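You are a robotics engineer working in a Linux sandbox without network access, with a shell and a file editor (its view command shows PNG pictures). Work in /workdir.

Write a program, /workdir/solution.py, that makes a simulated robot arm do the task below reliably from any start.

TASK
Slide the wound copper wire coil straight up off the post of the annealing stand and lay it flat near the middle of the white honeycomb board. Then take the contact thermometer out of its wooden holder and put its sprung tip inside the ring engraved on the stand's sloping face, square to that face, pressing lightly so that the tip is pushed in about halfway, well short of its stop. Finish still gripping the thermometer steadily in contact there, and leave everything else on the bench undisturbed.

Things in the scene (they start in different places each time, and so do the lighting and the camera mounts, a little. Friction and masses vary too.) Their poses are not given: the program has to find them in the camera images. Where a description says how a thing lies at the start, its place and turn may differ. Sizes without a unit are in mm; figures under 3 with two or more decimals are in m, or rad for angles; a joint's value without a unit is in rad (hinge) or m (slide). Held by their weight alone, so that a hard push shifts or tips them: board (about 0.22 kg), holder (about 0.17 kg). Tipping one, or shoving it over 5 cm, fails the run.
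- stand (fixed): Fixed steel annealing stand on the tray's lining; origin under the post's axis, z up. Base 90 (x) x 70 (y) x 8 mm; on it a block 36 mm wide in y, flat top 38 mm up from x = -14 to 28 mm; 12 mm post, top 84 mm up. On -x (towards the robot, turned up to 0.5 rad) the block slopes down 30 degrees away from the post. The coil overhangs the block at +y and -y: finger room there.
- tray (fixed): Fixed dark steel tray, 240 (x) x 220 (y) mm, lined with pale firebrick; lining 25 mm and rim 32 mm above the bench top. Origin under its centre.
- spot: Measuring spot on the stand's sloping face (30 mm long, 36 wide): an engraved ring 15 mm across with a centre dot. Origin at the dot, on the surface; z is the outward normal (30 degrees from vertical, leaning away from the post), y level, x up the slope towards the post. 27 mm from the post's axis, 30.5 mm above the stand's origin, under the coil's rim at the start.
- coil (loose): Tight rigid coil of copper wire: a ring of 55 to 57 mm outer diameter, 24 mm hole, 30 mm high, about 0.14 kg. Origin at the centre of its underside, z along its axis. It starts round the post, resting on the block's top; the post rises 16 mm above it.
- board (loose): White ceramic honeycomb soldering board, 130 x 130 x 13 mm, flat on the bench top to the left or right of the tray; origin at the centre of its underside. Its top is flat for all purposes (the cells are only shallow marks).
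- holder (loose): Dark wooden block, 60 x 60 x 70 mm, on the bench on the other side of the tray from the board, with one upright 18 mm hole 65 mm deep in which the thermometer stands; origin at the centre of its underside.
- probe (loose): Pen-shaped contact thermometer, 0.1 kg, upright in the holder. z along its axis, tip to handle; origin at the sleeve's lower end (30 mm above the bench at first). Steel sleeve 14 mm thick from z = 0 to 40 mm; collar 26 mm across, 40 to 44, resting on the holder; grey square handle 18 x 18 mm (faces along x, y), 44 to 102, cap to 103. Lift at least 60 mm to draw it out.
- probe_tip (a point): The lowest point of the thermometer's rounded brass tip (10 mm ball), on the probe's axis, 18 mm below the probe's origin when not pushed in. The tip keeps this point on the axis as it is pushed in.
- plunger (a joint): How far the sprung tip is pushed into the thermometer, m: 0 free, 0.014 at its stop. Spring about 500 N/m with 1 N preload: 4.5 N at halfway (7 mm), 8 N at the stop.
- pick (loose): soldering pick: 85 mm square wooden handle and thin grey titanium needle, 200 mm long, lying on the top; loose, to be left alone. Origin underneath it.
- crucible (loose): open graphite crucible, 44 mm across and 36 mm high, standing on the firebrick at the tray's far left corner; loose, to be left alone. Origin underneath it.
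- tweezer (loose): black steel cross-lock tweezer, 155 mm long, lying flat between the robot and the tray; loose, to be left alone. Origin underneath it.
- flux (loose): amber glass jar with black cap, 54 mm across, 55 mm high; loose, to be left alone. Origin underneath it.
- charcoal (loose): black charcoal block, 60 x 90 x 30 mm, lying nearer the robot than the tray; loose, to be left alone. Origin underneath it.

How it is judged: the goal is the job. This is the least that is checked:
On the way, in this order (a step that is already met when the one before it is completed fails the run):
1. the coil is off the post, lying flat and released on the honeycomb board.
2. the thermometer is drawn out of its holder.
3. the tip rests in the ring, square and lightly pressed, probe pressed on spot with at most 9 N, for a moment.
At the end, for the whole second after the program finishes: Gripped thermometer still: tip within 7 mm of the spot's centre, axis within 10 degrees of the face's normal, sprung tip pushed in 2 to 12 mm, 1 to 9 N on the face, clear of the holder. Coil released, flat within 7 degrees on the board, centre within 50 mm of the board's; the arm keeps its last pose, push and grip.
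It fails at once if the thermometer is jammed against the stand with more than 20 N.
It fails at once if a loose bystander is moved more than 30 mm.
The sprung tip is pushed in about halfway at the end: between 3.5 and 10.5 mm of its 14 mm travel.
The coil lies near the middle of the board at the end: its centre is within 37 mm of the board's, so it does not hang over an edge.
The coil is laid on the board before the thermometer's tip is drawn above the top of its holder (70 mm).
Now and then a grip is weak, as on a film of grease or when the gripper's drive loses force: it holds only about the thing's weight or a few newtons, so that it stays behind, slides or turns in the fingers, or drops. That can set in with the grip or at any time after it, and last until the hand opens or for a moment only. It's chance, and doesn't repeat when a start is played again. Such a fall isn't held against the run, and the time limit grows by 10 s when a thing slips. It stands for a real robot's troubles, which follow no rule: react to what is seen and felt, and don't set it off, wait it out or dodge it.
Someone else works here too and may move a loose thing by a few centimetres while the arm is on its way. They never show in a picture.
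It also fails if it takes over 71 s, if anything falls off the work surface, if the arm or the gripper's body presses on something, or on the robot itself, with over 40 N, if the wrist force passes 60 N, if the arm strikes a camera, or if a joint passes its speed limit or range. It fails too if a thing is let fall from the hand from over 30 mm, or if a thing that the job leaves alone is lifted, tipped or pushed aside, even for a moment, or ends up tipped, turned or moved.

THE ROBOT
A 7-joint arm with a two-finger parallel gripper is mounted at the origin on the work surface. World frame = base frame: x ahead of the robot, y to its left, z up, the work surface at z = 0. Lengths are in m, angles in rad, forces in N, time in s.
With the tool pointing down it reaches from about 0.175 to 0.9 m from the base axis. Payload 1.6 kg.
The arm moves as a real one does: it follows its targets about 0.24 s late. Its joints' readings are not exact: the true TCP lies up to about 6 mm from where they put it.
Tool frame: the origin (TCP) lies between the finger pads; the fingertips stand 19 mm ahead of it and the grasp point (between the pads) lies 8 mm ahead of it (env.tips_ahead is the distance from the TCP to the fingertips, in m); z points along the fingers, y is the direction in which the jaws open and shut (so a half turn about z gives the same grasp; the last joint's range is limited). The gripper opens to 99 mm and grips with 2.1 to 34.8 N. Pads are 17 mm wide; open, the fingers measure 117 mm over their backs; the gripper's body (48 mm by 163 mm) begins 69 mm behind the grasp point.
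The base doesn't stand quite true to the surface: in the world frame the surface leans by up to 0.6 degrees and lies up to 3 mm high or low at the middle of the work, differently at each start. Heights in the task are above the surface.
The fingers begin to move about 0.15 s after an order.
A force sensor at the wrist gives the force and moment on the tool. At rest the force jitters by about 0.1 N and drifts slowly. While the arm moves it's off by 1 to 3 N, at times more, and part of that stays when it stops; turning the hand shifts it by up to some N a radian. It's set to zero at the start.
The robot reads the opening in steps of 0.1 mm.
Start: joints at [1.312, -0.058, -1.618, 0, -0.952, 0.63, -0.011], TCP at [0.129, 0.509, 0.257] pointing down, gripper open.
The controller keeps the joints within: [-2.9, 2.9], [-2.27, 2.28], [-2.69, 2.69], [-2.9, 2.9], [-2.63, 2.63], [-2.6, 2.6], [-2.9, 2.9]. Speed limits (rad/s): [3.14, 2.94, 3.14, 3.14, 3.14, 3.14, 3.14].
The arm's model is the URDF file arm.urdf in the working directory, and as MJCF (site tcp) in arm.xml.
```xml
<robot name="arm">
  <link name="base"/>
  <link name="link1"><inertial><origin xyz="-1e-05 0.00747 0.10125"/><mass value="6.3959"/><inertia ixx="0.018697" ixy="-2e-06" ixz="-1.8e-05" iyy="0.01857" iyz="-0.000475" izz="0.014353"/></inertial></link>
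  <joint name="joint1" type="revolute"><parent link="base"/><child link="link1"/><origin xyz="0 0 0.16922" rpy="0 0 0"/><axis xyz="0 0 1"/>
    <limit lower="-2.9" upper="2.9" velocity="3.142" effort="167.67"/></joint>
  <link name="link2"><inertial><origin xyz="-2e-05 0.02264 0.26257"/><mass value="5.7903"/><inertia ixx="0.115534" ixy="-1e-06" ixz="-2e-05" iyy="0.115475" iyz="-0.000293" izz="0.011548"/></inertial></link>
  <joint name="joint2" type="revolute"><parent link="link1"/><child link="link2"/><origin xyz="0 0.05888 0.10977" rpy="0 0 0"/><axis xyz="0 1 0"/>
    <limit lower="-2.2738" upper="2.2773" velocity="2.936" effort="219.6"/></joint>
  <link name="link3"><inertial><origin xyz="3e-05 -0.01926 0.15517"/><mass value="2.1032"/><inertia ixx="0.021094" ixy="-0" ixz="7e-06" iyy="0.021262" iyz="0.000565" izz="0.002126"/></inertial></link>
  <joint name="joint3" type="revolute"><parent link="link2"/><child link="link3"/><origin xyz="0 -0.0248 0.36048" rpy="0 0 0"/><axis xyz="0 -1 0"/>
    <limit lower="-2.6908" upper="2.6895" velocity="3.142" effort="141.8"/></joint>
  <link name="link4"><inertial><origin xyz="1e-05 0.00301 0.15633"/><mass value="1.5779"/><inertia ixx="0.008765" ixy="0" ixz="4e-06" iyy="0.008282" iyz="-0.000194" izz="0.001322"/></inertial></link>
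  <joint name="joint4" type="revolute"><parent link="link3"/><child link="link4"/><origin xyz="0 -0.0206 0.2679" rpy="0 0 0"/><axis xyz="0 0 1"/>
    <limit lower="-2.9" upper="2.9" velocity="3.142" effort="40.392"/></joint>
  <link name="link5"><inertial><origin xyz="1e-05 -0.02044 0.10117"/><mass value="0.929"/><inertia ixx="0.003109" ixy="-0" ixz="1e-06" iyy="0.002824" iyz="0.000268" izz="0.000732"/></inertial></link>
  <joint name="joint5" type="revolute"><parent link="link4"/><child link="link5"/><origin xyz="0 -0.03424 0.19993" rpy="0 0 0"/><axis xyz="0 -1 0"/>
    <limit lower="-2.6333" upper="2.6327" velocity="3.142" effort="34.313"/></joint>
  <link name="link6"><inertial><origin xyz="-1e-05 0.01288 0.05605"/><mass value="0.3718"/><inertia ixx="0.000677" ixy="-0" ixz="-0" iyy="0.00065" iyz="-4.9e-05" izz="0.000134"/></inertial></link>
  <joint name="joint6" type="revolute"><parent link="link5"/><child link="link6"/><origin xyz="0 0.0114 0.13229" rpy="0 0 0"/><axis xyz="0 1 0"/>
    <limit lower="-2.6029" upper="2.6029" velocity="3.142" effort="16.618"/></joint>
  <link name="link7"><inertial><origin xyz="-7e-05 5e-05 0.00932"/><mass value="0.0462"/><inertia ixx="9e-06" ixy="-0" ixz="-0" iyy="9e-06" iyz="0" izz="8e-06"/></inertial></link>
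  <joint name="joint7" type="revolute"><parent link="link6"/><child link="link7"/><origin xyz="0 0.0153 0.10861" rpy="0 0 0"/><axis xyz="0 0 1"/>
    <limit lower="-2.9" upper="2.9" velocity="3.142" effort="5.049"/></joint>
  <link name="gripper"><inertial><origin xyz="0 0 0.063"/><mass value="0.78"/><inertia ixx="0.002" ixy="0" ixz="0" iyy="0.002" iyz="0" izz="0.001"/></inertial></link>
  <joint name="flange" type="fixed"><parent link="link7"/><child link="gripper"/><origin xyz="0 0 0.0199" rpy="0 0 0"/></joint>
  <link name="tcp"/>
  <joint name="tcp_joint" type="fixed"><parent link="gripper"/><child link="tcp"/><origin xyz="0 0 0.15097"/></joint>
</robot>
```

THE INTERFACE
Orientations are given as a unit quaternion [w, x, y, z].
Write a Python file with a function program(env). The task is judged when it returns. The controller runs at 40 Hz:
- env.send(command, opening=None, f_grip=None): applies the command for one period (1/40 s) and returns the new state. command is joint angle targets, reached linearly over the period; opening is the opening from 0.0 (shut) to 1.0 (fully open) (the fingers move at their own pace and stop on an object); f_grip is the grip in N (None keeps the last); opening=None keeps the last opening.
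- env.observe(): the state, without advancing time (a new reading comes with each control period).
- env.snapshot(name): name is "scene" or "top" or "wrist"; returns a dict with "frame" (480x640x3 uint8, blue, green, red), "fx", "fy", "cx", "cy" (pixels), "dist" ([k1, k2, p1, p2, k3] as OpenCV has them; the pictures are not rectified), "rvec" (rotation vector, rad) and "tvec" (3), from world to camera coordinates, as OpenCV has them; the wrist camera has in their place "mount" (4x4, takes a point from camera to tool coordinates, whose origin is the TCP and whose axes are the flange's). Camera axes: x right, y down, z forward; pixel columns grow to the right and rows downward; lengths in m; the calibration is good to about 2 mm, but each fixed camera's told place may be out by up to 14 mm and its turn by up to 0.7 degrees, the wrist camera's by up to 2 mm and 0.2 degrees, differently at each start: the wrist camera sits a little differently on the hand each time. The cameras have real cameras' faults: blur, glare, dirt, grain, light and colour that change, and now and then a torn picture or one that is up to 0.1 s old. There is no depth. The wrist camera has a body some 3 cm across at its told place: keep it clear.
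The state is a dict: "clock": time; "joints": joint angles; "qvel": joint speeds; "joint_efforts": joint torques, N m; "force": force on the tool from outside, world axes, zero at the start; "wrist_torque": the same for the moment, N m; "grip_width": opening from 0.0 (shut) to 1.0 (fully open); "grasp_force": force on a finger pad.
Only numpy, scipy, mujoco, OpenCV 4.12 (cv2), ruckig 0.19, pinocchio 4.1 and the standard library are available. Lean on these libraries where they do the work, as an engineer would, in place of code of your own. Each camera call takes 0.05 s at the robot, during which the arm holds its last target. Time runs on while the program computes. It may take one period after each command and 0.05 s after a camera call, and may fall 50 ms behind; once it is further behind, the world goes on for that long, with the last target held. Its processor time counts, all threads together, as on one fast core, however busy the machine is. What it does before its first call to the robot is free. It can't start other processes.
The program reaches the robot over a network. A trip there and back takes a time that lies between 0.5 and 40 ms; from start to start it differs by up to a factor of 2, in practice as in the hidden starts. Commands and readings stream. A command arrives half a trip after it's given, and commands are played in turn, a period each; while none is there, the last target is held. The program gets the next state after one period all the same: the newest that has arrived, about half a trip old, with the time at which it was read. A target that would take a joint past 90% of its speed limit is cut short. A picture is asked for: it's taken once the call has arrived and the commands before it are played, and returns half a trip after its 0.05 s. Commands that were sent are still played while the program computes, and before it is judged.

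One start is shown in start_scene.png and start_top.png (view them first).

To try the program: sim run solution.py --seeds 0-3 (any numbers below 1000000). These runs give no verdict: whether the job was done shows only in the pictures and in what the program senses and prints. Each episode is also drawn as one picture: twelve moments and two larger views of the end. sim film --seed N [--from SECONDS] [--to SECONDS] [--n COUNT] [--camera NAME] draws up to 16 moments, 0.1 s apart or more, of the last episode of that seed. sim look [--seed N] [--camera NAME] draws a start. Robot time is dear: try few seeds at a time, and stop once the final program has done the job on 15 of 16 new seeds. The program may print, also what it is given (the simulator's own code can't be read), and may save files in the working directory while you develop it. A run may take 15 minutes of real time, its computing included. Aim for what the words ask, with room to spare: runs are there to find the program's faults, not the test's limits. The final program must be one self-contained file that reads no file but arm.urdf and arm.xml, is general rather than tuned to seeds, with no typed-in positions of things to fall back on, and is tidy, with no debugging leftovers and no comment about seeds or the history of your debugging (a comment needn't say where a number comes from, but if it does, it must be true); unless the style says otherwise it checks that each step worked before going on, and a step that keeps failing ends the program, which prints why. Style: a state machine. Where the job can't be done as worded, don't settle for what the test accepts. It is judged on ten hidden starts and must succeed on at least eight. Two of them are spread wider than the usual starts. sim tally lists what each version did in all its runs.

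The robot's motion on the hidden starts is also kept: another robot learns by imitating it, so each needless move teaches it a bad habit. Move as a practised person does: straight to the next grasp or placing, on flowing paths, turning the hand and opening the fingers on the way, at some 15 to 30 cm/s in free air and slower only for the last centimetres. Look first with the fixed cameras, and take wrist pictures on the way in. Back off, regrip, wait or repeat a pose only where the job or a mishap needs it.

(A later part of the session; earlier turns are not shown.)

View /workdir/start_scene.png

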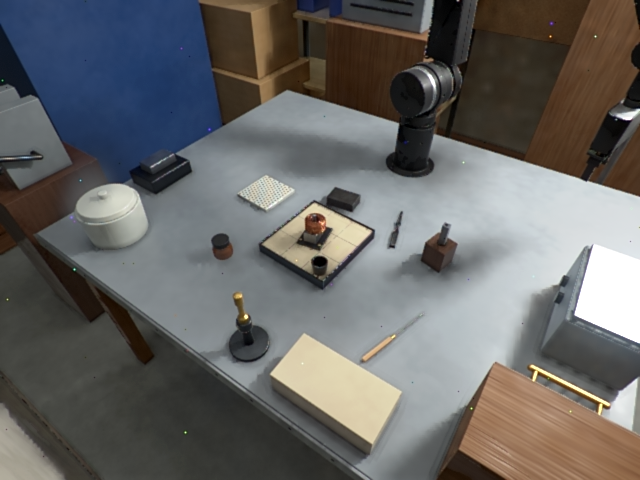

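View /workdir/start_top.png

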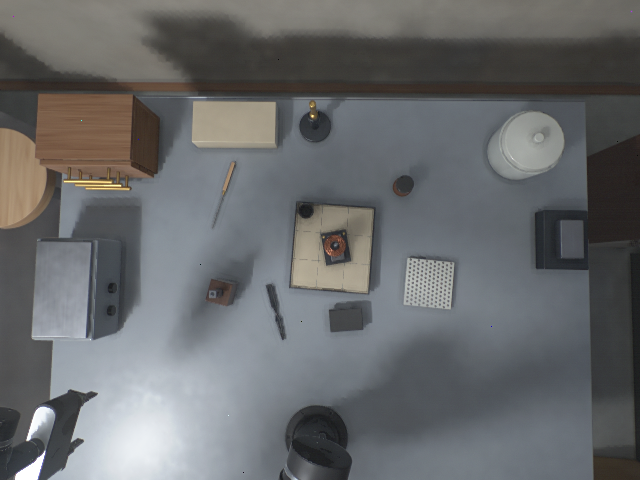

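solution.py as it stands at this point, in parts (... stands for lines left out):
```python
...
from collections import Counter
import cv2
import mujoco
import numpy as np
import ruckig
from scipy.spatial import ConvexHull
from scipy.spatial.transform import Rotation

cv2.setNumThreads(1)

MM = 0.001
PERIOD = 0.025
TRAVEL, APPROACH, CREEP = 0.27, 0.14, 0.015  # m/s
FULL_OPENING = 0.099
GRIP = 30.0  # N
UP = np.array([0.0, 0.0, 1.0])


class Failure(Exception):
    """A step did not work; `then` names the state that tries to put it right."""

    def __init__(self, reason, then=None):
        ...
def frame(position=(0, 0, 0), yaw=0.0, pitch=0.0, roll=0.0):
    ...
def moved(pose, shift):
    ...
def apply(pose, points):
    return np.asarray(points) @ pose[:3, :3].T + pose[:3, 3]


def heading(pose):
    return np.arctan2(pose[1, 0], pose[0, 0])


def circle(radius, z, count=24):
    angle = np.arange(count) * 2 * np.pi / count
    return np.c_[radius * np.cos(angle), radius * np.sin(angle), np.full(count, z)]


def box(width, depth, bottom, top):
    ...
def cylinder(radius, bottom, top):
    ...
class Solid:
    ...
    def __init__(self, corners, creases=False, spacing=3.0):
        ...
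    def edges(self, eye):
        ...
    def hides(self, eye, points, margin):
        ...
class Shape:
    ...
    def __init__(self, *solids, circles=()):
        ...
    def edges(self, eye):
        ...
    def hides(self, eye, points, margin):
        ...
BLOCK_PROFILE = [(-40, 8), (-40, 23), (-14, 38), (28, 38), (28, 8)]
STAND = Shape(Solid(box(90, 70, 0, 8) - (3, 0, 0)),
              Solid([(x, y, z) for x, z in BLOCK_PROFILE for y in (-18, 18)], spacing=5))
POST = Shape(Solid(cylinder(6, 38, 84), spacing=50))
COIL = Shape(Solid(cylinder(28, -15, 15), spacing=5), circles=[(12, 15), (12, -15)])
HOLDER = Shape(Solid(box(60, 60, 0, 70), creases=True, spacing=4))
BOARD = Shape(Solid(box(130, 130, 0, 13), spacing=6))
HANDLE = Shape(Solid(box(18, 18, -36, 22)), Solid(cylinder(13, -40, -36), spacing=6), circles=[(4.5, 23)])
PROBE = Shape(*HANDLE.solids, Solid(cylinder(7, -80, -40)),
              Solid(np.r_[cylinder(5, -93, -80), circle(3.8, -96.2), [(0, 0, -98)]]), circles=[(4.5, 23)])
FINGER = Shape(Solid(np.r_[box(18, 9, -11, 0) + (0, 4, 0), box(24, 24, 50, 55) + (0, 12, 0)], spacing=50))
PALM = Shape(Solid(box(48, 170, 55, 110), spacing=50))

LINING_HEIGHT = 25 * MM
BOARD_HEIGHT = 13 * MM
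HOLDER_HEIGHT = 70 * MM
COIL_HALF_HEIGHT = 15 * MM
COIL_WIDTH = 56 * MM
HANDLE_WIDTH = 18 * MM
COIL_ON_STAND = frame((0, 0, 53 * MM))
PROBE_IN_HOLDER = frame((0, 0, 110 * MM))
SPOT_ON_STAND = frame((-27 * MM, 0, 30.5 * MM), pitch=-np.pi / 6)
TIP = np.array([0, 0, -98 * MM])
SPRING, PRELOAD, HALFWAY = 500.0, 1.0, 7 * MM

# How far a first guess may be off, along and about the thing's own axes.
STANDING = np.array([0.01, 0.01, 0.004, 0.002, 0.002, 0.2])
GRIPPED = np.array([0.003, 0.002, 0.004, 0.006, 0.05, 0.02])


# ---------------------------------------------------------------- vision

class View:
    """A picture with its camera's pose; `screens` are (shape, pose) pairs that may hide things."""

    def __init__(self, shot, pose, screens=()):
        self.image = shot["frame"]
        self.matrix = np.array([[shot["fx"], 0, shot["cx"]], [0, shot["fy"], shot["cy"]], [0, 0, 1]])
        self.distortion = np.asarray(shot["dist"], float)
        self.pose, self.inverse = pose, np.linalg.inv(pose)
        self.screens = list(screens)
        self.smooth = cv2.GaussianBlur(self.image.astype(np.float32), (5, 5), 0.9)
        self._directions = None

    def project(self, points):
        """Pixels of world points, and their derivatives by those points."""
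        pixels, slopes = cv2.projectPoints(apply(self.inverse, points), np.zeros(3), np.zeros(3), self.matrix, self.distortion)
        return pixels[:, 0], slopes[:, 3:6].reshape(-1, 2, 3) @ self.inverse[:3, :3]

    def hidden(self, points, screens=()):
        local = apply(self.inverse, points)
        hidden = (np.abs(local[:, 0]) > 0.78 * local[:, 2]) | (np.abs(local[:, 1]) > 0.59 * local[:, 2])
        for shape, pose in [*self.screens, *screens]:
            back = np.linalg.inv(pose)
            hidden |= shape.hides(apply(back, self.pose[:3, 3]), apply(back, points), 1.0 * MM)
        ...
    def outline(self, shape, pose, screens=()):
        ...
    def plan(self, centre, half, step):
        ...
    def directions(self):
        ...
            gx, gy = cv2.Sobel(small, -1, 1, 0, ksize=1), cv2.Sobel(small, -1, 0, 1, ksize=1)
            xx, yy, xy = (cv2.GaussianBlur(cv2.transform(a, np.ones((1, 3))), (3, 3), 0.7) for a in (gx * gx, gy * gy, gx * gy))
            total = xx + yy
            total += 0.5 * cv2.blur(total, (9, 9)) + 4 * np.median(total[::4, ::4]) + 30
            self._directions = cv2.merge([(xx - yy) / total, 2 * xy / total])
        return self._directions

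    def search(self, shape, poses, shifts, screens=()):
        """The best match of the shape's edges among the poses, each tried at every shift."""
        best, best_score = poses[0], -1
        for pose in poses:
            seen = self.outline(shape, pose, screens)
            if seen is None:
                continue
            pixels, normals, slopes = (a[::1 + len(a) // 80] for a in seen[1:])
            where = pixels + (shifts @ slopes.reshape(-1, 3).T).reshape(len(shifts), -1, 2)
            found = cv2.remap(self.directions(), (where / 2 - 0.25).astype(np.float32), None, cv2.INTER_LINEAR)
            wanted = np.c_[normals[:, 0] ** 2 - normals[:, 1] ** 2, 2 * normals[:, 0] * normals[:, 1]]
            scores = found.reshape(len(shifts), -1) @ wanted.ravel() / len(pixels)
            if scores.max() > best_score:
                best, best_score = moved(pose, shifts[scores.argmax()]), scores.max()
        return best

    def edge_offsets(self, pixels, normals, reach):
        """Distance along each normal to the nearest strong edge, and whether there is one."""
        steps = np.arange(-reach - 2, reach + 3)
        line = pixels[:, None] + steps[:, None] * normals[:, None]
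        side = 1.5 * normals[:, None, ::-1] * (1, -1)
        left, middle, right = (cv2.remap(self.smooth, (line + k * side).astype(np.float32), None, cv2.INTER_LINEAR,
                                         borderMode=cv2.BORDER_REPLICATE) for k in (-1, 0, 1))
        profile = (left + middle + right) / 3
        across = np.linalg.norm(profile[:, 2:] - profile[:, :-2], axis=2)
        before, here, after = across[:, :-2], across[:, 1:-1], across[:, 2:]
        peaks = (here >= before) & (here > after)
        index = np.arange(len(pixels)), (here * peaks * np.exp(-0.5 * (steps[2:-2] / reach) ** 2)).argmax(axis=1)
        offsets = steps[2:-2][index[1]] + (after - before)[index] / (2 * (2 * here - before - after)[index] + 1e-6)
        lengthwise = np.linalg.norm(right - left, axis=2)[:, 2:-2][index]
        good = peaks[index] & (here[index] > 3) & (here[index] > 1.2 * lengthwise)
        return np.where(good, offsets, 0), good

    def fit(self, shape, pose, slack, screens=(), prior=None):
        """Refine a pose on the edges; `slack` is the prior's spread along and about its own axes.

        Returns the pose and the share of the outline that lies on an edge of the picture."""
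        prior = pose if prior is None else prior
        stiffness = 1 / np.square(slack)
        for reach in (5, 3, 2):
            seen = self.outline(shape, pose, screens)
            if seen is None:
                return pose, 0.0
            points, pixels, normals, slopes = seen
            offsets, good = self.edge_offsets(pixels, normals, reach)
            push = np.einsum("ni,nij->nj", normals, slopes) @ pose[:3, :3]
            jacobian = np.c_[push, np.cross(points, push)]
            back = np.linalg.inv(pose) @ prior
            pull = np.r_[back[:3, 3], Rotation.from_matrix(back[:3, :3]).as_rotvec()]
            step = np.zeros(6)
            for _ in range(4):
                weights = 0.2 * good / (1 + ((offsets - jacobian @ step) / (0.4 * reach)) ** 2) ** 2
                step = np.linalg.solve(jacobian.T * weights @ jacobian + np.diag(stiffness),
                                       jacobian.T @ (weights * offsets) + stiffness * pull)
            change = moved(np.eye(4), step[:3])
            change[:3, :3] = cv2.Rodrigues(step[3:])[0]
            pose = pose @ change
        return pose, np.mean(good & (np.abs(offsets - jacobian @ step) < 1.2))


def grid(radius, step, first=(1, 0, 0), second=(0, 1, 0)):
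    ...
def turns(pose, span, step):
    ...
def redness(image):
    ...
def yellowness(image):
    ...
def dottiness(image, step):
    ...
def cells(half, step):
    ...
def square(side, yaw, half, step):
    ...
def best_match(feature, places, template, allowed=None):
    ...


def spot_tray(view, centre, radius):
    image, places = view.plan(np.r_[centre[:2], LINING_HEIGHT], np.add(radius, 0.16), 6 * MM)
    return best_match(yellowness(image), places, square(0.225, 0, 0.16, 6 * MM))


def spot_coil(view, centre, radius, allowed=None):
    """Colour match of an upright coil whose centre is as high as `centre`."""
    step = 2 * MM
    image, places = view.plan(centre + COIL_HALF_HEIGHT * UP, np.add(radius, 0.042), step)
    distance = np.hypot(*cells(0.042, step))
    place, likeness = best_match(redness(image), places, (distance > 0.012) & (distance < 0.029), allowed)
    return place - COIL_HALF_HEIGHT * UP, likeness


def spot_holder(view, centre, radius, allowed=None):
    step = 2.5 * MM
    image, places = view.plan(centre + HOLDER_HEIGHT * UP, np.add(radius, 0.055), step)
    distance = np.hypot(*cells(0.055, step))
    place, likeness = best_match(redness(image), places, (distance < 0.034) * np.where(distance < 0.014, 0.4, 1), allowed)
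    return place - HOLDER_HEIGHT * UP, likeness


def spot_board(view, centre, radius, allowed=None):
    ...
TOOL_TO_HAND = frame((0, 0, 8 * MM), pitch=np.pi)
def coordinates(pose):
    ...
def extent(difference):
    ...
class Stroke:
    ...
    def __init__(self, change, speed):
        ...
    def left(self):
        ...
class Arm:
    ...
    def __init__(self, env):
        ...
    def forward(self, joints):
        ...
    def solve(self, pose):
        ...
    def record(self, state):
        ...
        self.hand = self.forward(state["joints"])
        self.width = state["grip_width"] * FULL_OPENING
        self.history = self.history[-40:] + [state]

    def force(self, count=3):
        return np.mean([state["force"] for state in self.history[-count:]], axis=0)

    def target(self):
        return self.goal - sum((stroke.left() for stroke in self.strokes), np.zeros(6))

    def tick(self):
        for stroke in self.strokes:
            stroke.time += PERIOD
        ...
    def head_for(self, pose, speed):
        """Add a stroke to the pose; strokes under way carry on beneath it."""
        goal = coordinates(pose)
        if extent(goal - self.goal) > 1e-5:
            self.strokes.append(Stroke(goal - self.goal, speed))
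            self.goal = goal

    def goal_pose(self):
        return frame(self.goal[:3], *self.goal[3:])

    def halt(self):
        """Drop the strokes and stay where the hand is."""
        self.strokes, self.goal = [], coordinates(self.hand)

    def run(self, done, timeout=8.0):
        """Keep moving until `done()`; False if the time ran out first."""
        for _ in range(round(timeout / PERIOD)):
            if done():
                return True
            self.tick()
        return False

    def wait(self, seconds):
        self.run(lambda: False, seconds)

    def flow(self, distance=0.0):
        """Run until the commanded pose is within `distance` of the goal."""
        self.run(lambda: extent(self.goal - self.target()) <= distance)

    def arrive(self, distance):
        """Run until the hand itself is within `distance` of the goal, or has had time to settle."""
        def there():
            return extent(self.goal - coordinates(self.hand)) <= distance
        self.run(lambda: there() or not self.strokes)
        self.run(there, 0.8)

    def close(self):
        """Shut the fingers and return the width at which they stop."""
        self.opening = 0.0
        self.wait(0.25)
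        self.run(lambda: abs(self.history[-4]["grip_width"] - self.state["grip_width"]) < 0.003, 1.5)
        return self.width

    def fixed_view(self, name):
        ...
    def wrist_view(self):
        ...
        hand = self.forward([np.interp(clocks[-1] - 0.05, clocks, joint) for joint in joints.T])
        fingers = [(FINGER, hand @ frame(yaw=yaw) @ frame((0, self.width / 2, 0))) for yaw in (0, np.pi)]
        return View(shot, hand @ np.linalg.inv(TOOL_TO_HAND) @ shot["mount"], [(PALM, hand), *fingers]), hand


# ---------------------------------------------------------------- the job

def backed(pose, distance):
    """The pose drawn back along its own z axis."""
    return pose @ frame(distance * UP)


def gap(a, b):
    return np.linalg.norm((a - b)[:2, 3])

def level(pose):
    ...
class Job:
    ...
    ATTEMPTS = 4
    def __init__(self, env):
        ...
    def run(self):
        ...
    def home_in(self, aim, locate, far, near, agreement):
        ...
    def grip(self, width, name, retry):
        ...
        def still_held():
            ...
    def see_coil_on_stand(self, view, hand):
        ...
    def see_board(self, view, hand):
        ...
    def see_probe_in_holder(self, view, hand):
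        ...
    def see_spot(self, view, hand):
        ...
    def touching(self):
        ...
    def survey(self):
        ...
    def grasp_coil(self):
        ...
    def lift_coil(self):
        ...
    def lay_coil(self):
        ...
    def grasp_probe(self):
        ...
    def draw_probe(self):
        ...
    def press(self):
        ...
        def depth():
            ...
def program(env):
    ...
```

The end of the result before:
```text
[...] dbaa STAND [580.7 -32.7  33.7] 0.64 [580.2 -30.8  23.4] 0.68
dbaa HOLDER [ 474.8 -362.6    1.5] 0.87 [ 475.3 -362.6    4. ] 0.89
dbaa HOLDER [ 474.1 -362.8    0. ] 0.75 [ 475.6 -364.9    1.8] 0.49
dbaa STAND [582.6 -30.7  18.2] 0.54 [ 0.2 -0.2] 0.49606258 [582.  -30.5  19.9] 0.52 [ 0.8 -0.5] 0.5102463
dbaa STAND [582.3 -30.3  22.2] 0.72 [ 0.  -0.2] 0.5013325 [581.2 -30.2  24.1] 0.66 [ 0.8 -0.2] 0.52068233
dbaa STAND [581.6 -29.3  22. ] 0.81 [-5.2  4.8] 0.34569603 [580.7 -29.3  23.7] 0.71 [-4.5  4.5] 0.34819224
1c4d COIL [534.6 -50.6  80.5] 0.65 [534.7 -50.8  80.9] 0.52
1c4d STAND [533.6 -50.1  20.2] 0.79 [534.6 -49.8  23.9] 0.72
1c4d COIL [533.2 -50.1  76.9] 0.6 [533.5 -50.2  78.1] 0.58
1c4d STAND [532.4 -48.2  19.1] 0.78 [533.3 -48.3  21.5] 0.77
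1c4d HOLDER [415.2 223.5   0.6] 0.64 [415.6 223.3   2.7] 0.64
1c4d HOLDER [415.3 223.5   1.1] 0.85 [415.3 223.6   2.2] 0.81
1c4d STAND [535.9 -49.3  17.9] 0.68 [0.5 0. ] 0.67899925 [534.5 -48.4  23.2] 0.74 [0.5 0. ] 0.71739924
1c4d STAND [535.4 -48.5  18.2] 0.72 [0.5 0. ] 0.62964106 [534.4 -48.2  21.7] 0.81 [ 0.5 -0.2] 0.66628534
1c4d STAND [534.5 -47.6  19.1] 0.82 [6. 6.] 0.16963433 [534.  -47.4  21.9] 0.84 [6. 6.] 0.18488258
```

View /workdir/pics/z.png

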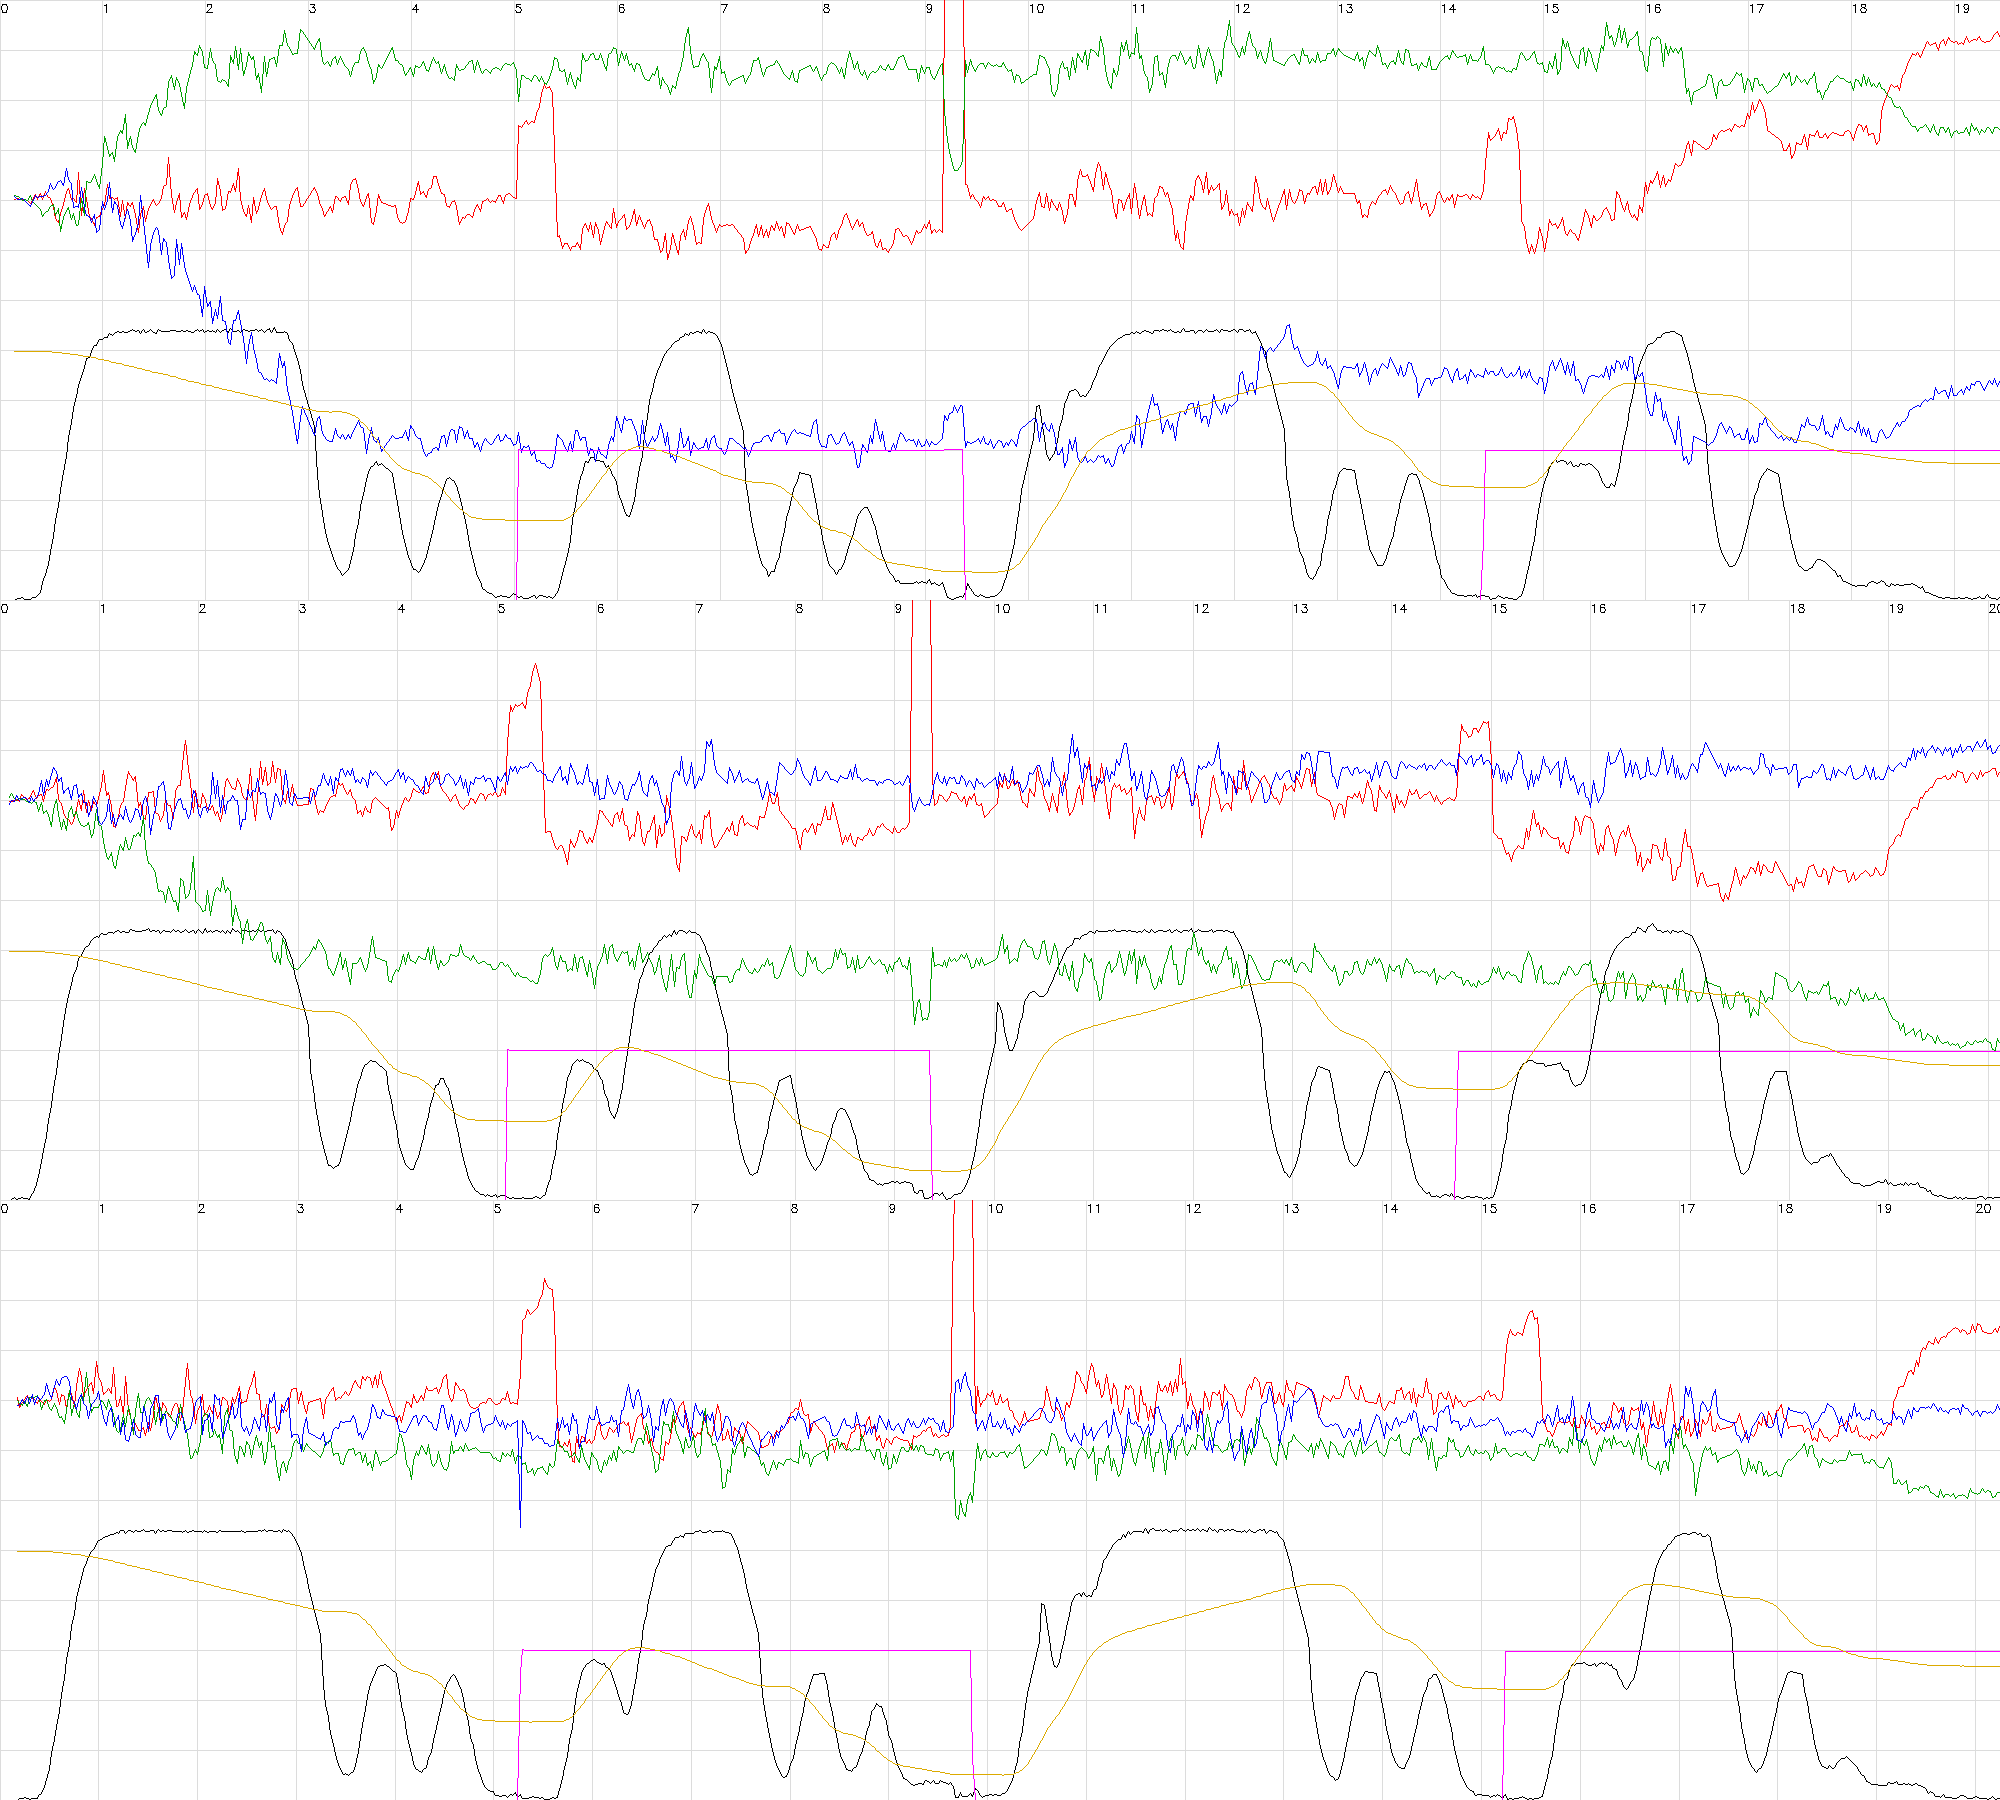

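```bash
cd /workdir; python - <<'E'
s=open('solution.py').read()
def rep(a,b,n=1):
    global s
    assert s.count(a)>=1,a
    s=s.replace(a,b)
rep("TRAVEL, APPROACH, CREEP = 0.27, 0.14, 0.015  # m/s","TRAVEL, LIFT, APPROACH, CAREFUL, CREEP = 0.27, 0.18, 0.11, 0.03, 0.015  # m/s")
rep("GRIP = 30.0","GRIP = 25.0")
rep('''def circle(''','''def wrap(angle, period=2 * np.pi):
    return (angle + period / 2) % period - period / 2


def level(pose):
    return frame(pose[:3, 3], heading(pose))


def backed(pose, distance):
    """The pose drawn back along its own z axis."""
    return moved(pose, distance * pose[:3, 2])


def relative(origin, pose):
    return np.linalg.inv(origin) @ pose


def sideways(origin, pose):
    """How far the pose lies from the z axis of `origin`."""
    return np.linalg.norm(relative(origin, pose)[:2, 3])


def tilt(pose):
    return np.arccos(np.clip(pose[2, 2], -1, 1))


def circle(''')
a=s.index("PROBE = Shape(");b=s.index("FINGER =")
s=s[:a]+'''PROBE_BODY = Shape(*HANDLE.solids, Solid(cylinder(7, -80, -40), spacing=4), circles=[(4.5, 23)])
PROBE = Shape(*PROBE_BODY.solids, Solid(np.r_[cylinder(5, -93, -80), circle(3.8, -96.2), [(0, 0, -98)]], spacing=4),
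              circles=[(4.5, 23)])
'''+s[b:]
rep("PALM = Shape(Solid(box(48, 170, 55, 110), spacing=50))","PALM = Shape(Solid(box(44, 170, 69, 110), spacing=50))")
rep("def circle(radius, z, count=24)","def circle(radius, z, count=20)")
rep('''GRIPPED = np.array([0.003, 0.002, 0.004, 0.006, 0.05, 0.02])
''','''SEATED = np.array([0.002, 0.002, 0.0005, 0.002, 0.002, 0.05])
GRIPPED = np.array([0.003, 0.002, 0.004, 0.006, 0.05, 0.02])
FALLEN = np.array([0.006, 0.006, 0.006, 0.1, 0.1, 0.1])
''')
a=s.index("    def search(");b=s.index("    def edge_offsets")
s=s[:a]+'''    def search(self, shape, poses, shifts, screens=()):
        """Each pose at the shift where the shape's edges match best, in order of merit."""
        ranked = []
        for pose in poses:
            seen = self.outline(shape, pose, screens)
            if seen is None:
                ranked.append((-1, pose))
                continue
            pixels, normals, slopes = (a[::1 + len(a) // 80] for a in seen[1:])
            where = pixels + (shifts @ slopes.reshape(-1, 3).T).reshape(len(shifts), -1, 2)
            found = cv2.remap(self.directions(), (where / 2 - 0.25).astype(np.float32), None, cv2.INTER_LINEAR)
            wanted = np.c_[normals[:, 0] ** 2 - normals[:, 1] ** 2, 2 * normals[:, 0] * normals[:, 1]]
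            scores = found.reshape(len(shifts), -1) @ wanted.ravel() / len(pixels)
            ranked.append((scores.max(), moved(pose, shifts[scores.argmax()])))
        return [pose for _, pose in sorted(ranked, key=lambda entry: -entry[0])]

    def locate(self, shape, poses, shifts, slack, screens=(), tries=1):
        """Search, then fit the most promising poses; returns the best as `fit` does."""
        fits = [self.fit(shape, pose, slack, screens) for pose in self.search(shape, poses, shifts, screens)[:tries]]
        return max(fits, key=lambda fit: fit[1])

'''+s[b:]
a=s.index("    def edge_offsets");b=s.index("    def fit(")
s=s[:a]+'''    def edge_offsets(self, pixels, normals, reach):
        """Distance along each normal to the nearest strong edge, and whether there is one."""
        steps = np.arange(-reach - 3, reach + 4)
        line = pixels[:, None] + steps[:, None] * normals[:, None]
        side = 1.5 * normals[:, None, ::-1] * (1, -1)
        left, middle, right = (cv2.remap(self.smooth, (line + k * side).astype(np.float32), None, cv2.INTER_LINEAR,
                                         borderMode=cv2.BORDER_REPLICATE) for k in (-1, 0, 1))
        profile = (left + middle + right) / 3
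        across = np.linalg.norm(profile[:, 2:] - profile[:, :-2], axis=2)
        strength = across[:, 2:-2] * (across[:, 2:-2] >= across[:, 1:-3]) * (across[:, 2:-2] > across[:, 3:-1])
        rows = np.arange(len(pixels))
        best = (strength * np.exp(-0.5 * (steps[3:-3] / reach) ** 2)).argmax(axis=1)
        # A lens blurs light, not pixel values, so the edge's middle is taken in linear light.
        window = profile[rows[:, None], best[:, None] + np.arange(7)] ** 2
        change = np.linalg.norm(window[:, 2:] - window[:, :-2], axis=2) ** 2 + 1e-6
        offsets = steps[3:-3][best] + change @ np.arange(-2, 3) / change.sum(axis=1)
        lengthwise = np.linalg.norm(right - left, axis=2)[rows, best + 3]
        good = strength[rows, best] > np.maximum(3, 1.2 * lengthwise)
        return np.where(good, offsets, 0), good

'''+s[b:]
rep("screens=(), prior=None):","screens=()):")
rep("prior = pose if prior is None else prior\n        stiffness = 1 / np.square(slack)","prior, stiffness = pose, 1 / np.square(slack)")
rep("back = np.linalg.inv(pose) @ prior","back = relative(pose, prior)")
a=s.index("def spot_coil");b=s.index("def spot_holder")
s=s[:a]+'''def spot_coil(view, centre, radius, allowed=None, hole=0.012):
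    """Colour match of a coil whose centre is as high as `centre`."""
    step = 2.5 * MM
    image, places = view.plan(centre + COIL_HALF_HEIGHT * UP, np.add(radius, 0.045), step)
    distance = np.hypot(*cells(0.045, step))
    place, likeness = best_match(redness(image), places, (distance >= hole) & (distance < 0.029), allowed)
    return place - COIL_HALF_HEIGHT * UP, likeness


'''+s[b:]
a=s.index("    def halt(");b=s.index("    def run(self, done")
s=s[:a]+'''    def stop(self):
        """Drop the strokes; the hand glides on to the last pose commanded."""
        self.strokes, self.goal = [], self.target()

    def halt(self):
        """Drop the strokes and stay where the hand is."""
        self.strokes, self.goal = [], coordinates(self.hand)

'''+s[b:]
rep('''        goal = coordinates(pose)
        if extent''','''        goal = coordinates(pose)
        bearing = np.arctan2(goal[1], goal[0])
        goal[3] = bearing + wrap(goal[3] - bearing)
        if extent''')
rep('''    def halt(self):
        """Drop the strokes and stay where the hand is."""
        self.strokes, self.goal = [], coordinates(self.hand)
''','''    def lag(self):
        """The goal's coordinates less the hand's."""
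        lag = self.goal - coordinates(self.hand)
        return np.r_[lag[:3], wrap(lag[3:])]

    def halt(self):
        """Drop the strokes and stay where the hand is."""
        self.strokes, self.goal = [], self.goal - self.lag()
''')
a=s.index("    def arrive(");b=s.index("    def close(")
s=s[:a]+'''    def arrive(self, distance, unless=lambda: False):
        """Run until the hand itself is within `distance` of the goal, or has had time to settle."""
        def done():
            return extent(self.lag()) <= distance or unless()
        self.run(lambda: done() or not self.strokes)
        self.run(done, 0.8)

    def feel(self, pose, speed, threshold, distance=1 * MM):
        """Move to the pose unless the force along the hand's path jumps by `threshold`; True if it does."""
        self.head_for(pose, speed)
        against = -self.lag()[:3] / np.linalg.norm(self.lag()[:3])

        def touched():
            return (self.force(2) - self.earlier_force()) @ against > threshold
        self.arrive(distance, touched)
        return touched()

'''+s[b:]
rep('''    def target(self):''','''    def earlier_force(self):
        """The sensor's reading a moment ago, which serves as its zero when a contact begins."""
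        return np.mean([state["force"] for state in self.history[-22:-8] or self.history], axis=0)

    def target(self):''')
a=s.index("def backed(pose, distance):\n    \"\"\"The pose drawn back along its own z axis.\"\"\"\n    return pose @")
s=s[:a]+'''def coil_frame(coil, near_yaw):
    """The same coil in a frame with z upwards and y level, turned as near to `near_yaw` as that allows."""
    axis = coil[:3, 2] * np.copysign(1, coil[2, 2])
    lean, towards = np.arccos(min(axis[2], 1)), np.arctan2(axis[1], axis[0])
    if lean < 0.14:
        return frame(coil[:3, 3], near_yaw)
    yaw = near_yaw + wrap(towards - near_yaw, np.pi)
    return frame(coil[:3, 3], yaw, lean * np.cos(towards - yaw))


def probe_frame(probe):
    """The same fallen probe in a frame with y level and x upwards."""
    tipwards = -probe[:3, 2]
    return frame(probe[:3, 3], np.arctan2(tipwards[1], tipwards[0]), 0) @ frame(pitch=-tilt(probe))


class Job:
    """The state machine: each state is a method that returns the name of the next one."""

    ATTEMPTS = 4

    def __init__(self, env):
        self.arm = Arm(env)
        self.failures = Counter()
        self.stand = self.coil = self.board = self.holder = self.probe = None
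        self.overhead_error = None
        self.held = np.eye(4)  # pose of the gripped thing in the hand's frame
        self.aim = None  # the hand's pose for the contact that comes next
        self.sight = None  # unit vector from the spot to the wrist camera, in the hand's frame
        self.force_zero = None

    def run(self):
        state = "survey"
        while state != "done":
            try:
                state = getattr(self, state)()
            except Failure as failure:
                self.arm.stop()
                self.failures[state] += 1
                print(f"{self.arm.state['clock']:.1f} s, {state}: {failure}")
                if self.failures[state] >= self.ATTEMPTS:
                    print(f"Giving up: {state} keeps failing.")
                    return
                state = failure.then
        print("Done.")

    # -------- steps shared by the states

    def home_in(self, aim, see, far, near, agreement, failure):
        """Swing in over the aim at `far` and come down towards `near` while wrist pictures correct it.

        `see` returns a better aim, or None. Returns, with the hand still moving, once two pictures agree."""
        arm = self.arm
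        if sideways(aim, arm.goal_pose()) > 0.04:
            arm.head_for(backed(aim, far), TRAVEL)
            arm.flow(0.035)
        arm.head_for(backed(aim, near), APPROACH)
        arm.run(lambda: sideways(aim, arm.hand) < 0.04 and relative(aim, arm.hand)[2, 3] > near - 0.01, 1.5)
        last = None
        for picture in range(8):
            found = see(*arm.wrist_view())
            if found is not None and last is not None:
                rise = relative(found, last)[2, 3]
                if sideways(found, last) < agreement and abs(rise) < 8 * MM:
                    return backed(found, rise / 2)
            if found is not None:
                last = found
                arm.head_for(backed(found, near), APPROACH)
            arm.wait(0.15 if picture else 0.25)
            arm.flow(0.02)
        arm.head_for(backed(aim, far), LIFT)
        arm.flow()
        raise failure

    def take(self, aim, speed, width, name, again, search):
        """Go down to the aim and grip; from then on, losing the thing leads to the state `search`."""
        arm = self.arm
        if arm.feel(aim, speed, 7.0, 3 * MM):
            arm.halt()
            blocked = relative(aim, arm.hand)[2, 3] > 8 * MM
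            arm.head_for(backed(arm.hand, 0.05 if blocked else 2 * MM), APPROACH)
            arm.flow()
            if blocked:
                raise Failure(f"the fingers met something on the way to the {name}", search)
        opening, gripped = arm.opening, arm.close()
        if abs(gripped - width) > 5 * MM or arm.state["grasp_force"] < GRIP / 2:
            force = arm.state["grasp_force"]
            self.release(opening)
            raise Failure(f"poor grip on the {name}: {gripped / MM:.0f} mm wide, {force:.0f} N", again)

        def still_held():
            if arm.width < width - 7 * MM:
                arm.watch = None
                raise Failure(f"the {name} slipped out of the fingers", search)
        arm.watch = still_held

    def release(self, opening):
        arm = self.arm
        arm.watch, arm.opening = None, opening
        clear = min(arm.width + 10 * MM, opening * FULL_OPENING - 2 * MM)
        arm.run(lambda: arm.width > clear, 1.0)

    def raise_to(self, height, blend):
        arm = self.arm
        arm.head_for(moved(arm.goal_pose(), max(height - arm.goal[2], 0) * UP), LIFT)
        arm.flow(blend)

    def look_over(self, place, height):
        """Bring the hand upright over a place and take a steady wrist picture."""
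        arm = self.arm
        self.raise_to(height, 0.05)
        arm.head_for(frame(np.r_[place[:2], height], wrap(arm.goal[3], np.pi)), TRAVEL)
        arm.arrive(5 * MM)
        return arm.wrist_view()[0]

    def search_radius(self, state):
        return np.full(2, 0.07 + 0.04 * self.failures[state])

    # -------- what the wrist camera finds

    def see_coil_on_stand(self, view, hand):
        place, _ = spot_coil(view, self.coil[:3, 3], self.search_radius("grasp_coil"))
        coil, match = view.locate(COIL, [frame(place)], grid(0.006, 0.0015), STANDING)
        if match < 0.35:
            return None
        guess = frame(coil[:3, 3], heading(self.stand)) @ np.linalg.inv(COIL_ON_STAND)
        stand, match = view.locate(STAND, turns(guess, 0.5, 0.1), grid(0.006, 0.002), STANDING, [(COIL, coil)])
        if match < 0.4:
            return None
        # The fixed camera's error is much the same all over the bench.
        shift = (stand - self.stand)[:3, 3]
        self.board, self.holder = moved(self.board, shift), moved(self.holder, shift)
        self.stand, self.coil = stand, frame(coil[:3, 3], heading(stand))
        return self.coil

    def see_fallen_coil(self, view, place):
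        """The pose of a coil that lies anyhow on the line of sight through `place`, or None."""
        ray = (view.pose[:3, 3] - place) / (view.pose[2, 3] - place[2])
        poses = [frame(place, yaw, lean) for lean, count in ((0, 1), (0.3, 8), (0.6, 12), (0.95, 16), (1.3, 16), (1.57, 20))
                 for yaw in np.arange(count) * 2 * np.pi / count]
        shifts = np.vstack([grid(0.014, 0.002) + (height - place[2]) * ray for height in (0.015, 0.028, 0.042, 0.058, 0.078)])
        coil, match = view.locate(COIL, poses, shifts, FALLEN, tries=8)
        return coil if match > 0.45 else None

    def coil_grasp(self):
        """A coil on its side is gripped aslant, so that the hand can lay it flat by leaning the other way."""
        yaw, lean = coordinates(self.coil)[3:5]
        return frame(self.coil[:3, 3] + 3 * MM * UP, yaw, np.clip(lean, -0.85, 0.7))

    def see_loose_coil(self, view, hand):
        coil, match = view.locate(COIL, [self.coil], grid(0.02, 0.0015), FALLEN)
        if match < 0.4:
            return None
        self.coil = coil_frame(coil, heading(self.coil))
        return self.coil_grasp()

    def roomiest_yaw(self, view, place):
        """The turn of the hand that puts the fingers on plain ground and keeps the palm away from the post."""
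        def cost(yaw):
            hand = frame(place, yaw)
            prints = np.vstack([grid(0.012, 0.003) + (0, side * 0.044, -0.012) for side in (-1, 1)])
            pixels = view.project(apply(hand, prints))[0].astype(np.float32).reshape(2, -1, 2)
            clutter = cv2.remap(view.smooth, pixels, None, cv2.INTER_LINEAR).std(axis=1).sum()
            post = np.abs(relative(hand, self.stand)[:2, 3])
            return clutter + 15 * abs(yaw - self.arm.goal[3]) + 500 * np.all(post < (0.05, 0.11))
        return min(np.linspace(-1.5, 1.5, 13), key=cost)

    def laying(self):
        """The hand's pose that lays the held coil flat on the middle of the board."""
        centre = self.board[:3, 3] + (BOARD_HEIGHT + COIL_HALF_HEIGHT) * UP
        return frame(centre, heading(self.coil)) @ np.linalg.inv(self.held)

    def see_board(self, view, hand):
        coil, match = view.fit(COIL, hand @ self.held, GRIPPED)
        if match < 0.5:
            poses = [hand @ self.held @ frame(pitch=pitch) for pitch in np.linspace(-0.9, 0.9, 13)]
            slipped, better = view.locate(COIL, poses, grid(0.024, 0.002, hand[:3, 0], hand[:3, 2]), GRIPPED, tries=3)
            if better > match + 0.1:
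                coil = slipped
        if extent(coordinates(relative(hand @ self.held, coil)) * (1, 0, 1, 0, 0.4, 0)) > 6 * MM:
            x, _, z, _, pitch, _ = coordinates(relative(hand @ self.held, coil))
            self.held = self.held @ frame((x, 0, z), pitch=pitch)
        view.screens.append((COIL, coil))
        place, likeness = spot_board(view, self.board[:3, 3], self.search_radius("lay_coil"))
        if likeness < 0.5:
            return None
        self.board = frame(place)
        return frame(self.laying()[:3, 3])

    def coil_is_laid(self, coil):
        return sideways(self.board, coil) < 0.025 and abs(coil[2, 2]) > np.cos(0.14)

    def see_holder(self, view, screens=()):
        place, _ = spot_holder(view, self.holder[:3, 3], self.search_radius("grasp_probe"))
        holder = view.search(HOLDER, turns(frame(place, heading(self.holder)), 0.78, 0.13), grid(0.014, 0.002), screens)[0]
        holder, match = view.fit(HOLDER, holder, STANDING, screens or [(HANDLE, holder @ PROBE_IN_HOLDER)])
        if match < 0.45:
            return False
        yaw = heading(holder)
        self.holder = frame(holder[:3, 3], yaw if abs(yaw) < 0.95 else wrap(yaw, np.pi / 2))
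        return True

    def see_probe_in_holder(self, view, hand):
        if not self.see_holder(view):
            return None
        seat = self.holder @ PROBE_IN_HOLDER
        probe, match = view.fit(HANDLE, seat, SEATED)
        if match < 0.5 or self.failures["grasp_probe"]:
            turned, better = view.locate(HANDLE, turns(seat, 0.78, 0.13), grid(0.002, 0.001), SEATED, tries=2)
            if better > match + 0.08:
                probe, match = turned, better
        if match < 0.3:
            return None
        self.probe = level(probe)
        return self.probe

    def probe_grasp(self):
        """A fallen probe is gripped aslant, with its tip on the camera's side."""
        return frame(self.probe[:3, 3] + 5 * MM * UP, heading(frame(yaw=np.arctan2(-self.probe[1, 2], -self.probe[0, 2]))), -0.55)

    def see_fallen_probe(self, view, place, radius):
        middle = frame((0, 0, 0.04))
        poses = [frame(np.r_[place[:2], floor + 0.012], yaw, -np.pi / 2) @ middle
                 for floor in (0, LINING_HEIGHT) for yaw in np.arange(48) * np.pi / 24]
        rough = view.search(PROBE, poses, grid(radius, 0.004))[:10]
        fits = [view.locate(PROBE, [pose @ frame(pitch=pitch) for pitch in (-0.2, 0, 0.2)], grid(0.012, 0.0015), FALLEN) for pose in rough]
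        probe, match = max(fits, key=lambda fit: fit[1])
        return probe if match > 0.5 else None

    def see_loose_probe(self, view, hand):
        probe, match = view.locate(PROBE, [self.probe], grid(0.02, 0.0015), FALLEN)
        if match < 0.4:
            return None
        self.probe = probe
        return self.probe_grasp()

    def see_held_probe(self, view, hand, shape=PROBE):
        """Measure how the probe sits in the fingers; True if it could be seen."""
        expected = hand @ self.held
        probe, match = view.fit(shape, expected, GRIPPED)
        if match < 0.55:
            poses = [expected @ frame(pitch=pitch) for pitch in np.linspace(-0.6, 0.6, 21)]
            shifts = grid(0.03, 0.002, expected[:3, 2], 0.15 * expected[:3, 0])
            slipped, better = view.locate(shape, poses, shifts, GRIPPED, tries=2)
            if better > match + 0.08:
                probe, match = slipped, better
        if match > 0.3:
            self.held = relative(hand, probe)
        return match > 0.3

    def touching(self):
        """The hand's pose at which the held probe stands square on the spot, its tip just touching."""
        return level(self.stand) @ SPOT_ON_STAND @ frame(-TIP) @ np.linalg.inv(self.held)

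    def see_spot(self, view, hand, shape=PROBE):
        if not self.see_held_probe(view, hand, shape):
            return None
        screens = [(PROBE, hand @ self.held), (POST, self.stand)]
        stand, match = view.locate(STAND, [self.stand], grid(0.02, 0.0015), STANDING, screens)
        if match < 0.4:
            return None
        self.stand = stand
        sight = relative(hand, view.pose)[:3, 3] - apply(self.held, TIP)
        self.sight = sight / np.linalg.norm(sight)
        return self.touching()

    def seating(self):
        return self.holder @ PROBE_IN_HOLDER @ np.linalg.inv(self.held)

    def see_empty_holder(self, view, hand):
        if self.see_held_probe(view, hand) and self.see_holder(view, [(PROBE, hand @ self.held)]):
            return self.seating()
        return None

    # -------- states of the plain job

    def survey(self):
        view = self.arm.fixed_view(("top", "scene")[self.failures["survey"] % 2])
        reach = np.array([0.55, 0, 0])
        tray, tray_likeness = spot_tray(view, reach, (0.2, 0.2))
        coil, coil_likeness = spot_coil(view, apply(COIL_ON_STAND, tray), (0.08, 0.08))
        row = np.array([tray[0] - 0.08, tray[1], 0])
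        board, board_likeness = spot_board(view, row, (0.22, 0.48), lambda x, y: np.abs(y - tray[1]) > 0.15)
        holder, holder_likeness = spot_holder(view, row + (0, 0.32 * np.sign(tray[1] - board[1]), 0), (0.2, 0.19))
        for name, likeness in (("tray", tray_likeness), ("coil", coil_likeness), ("board", board_likeness), ("holder", holder_likeness)):
            if likeness < 0.5:
                raise Failure(f"the {name} is not to be seen", "survey")
        stands = turns(frame(coil) @ np.linalg.inv(COIL_ON_STAND), 0.7, 0.1)
        self.stand = view.search(STAND, stands, grid(0.006, 0.002), [(COIL, frame(coil))])[0]
        self.coil, self.board = frame(coil, heading(self.stand)), frame(board)
        self.holder = view.search(HOLDER, turns(frame(holder), 0.78, 0.13), grid(0.016, 0.002))[0]
        return "grasp_coil"

    def grasp_coil(self):
        self.arm.opening = 0.95
        aim = self.home_in(self.coil, self.see_coil_on_stand, 0.135, 0.05, 4 * MM,
                           Failure("the wrist camera does not find the coil on the stand", "grasp_coil"))
        self.take(aim, APPROACH, COIL_WIDTH, "coil", "grasp_coil", "find_coil")
        self.held = np.eye(4)
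        return "lay_coil"

    def lay_coil(self):
        arm = self.arm
        self.raise_to(0.165, 0.028)
        self.home_in(frame(self.laying()[:3, 3]), self.see_board, 0.12, 0.04, 10 * MM,
                     Failure("the wrist camera does not find the board", "lay_coil"))
        return "done"


def program(env):
    Job(env).run()
'''
open('solution.py','w').write(s)
E
```

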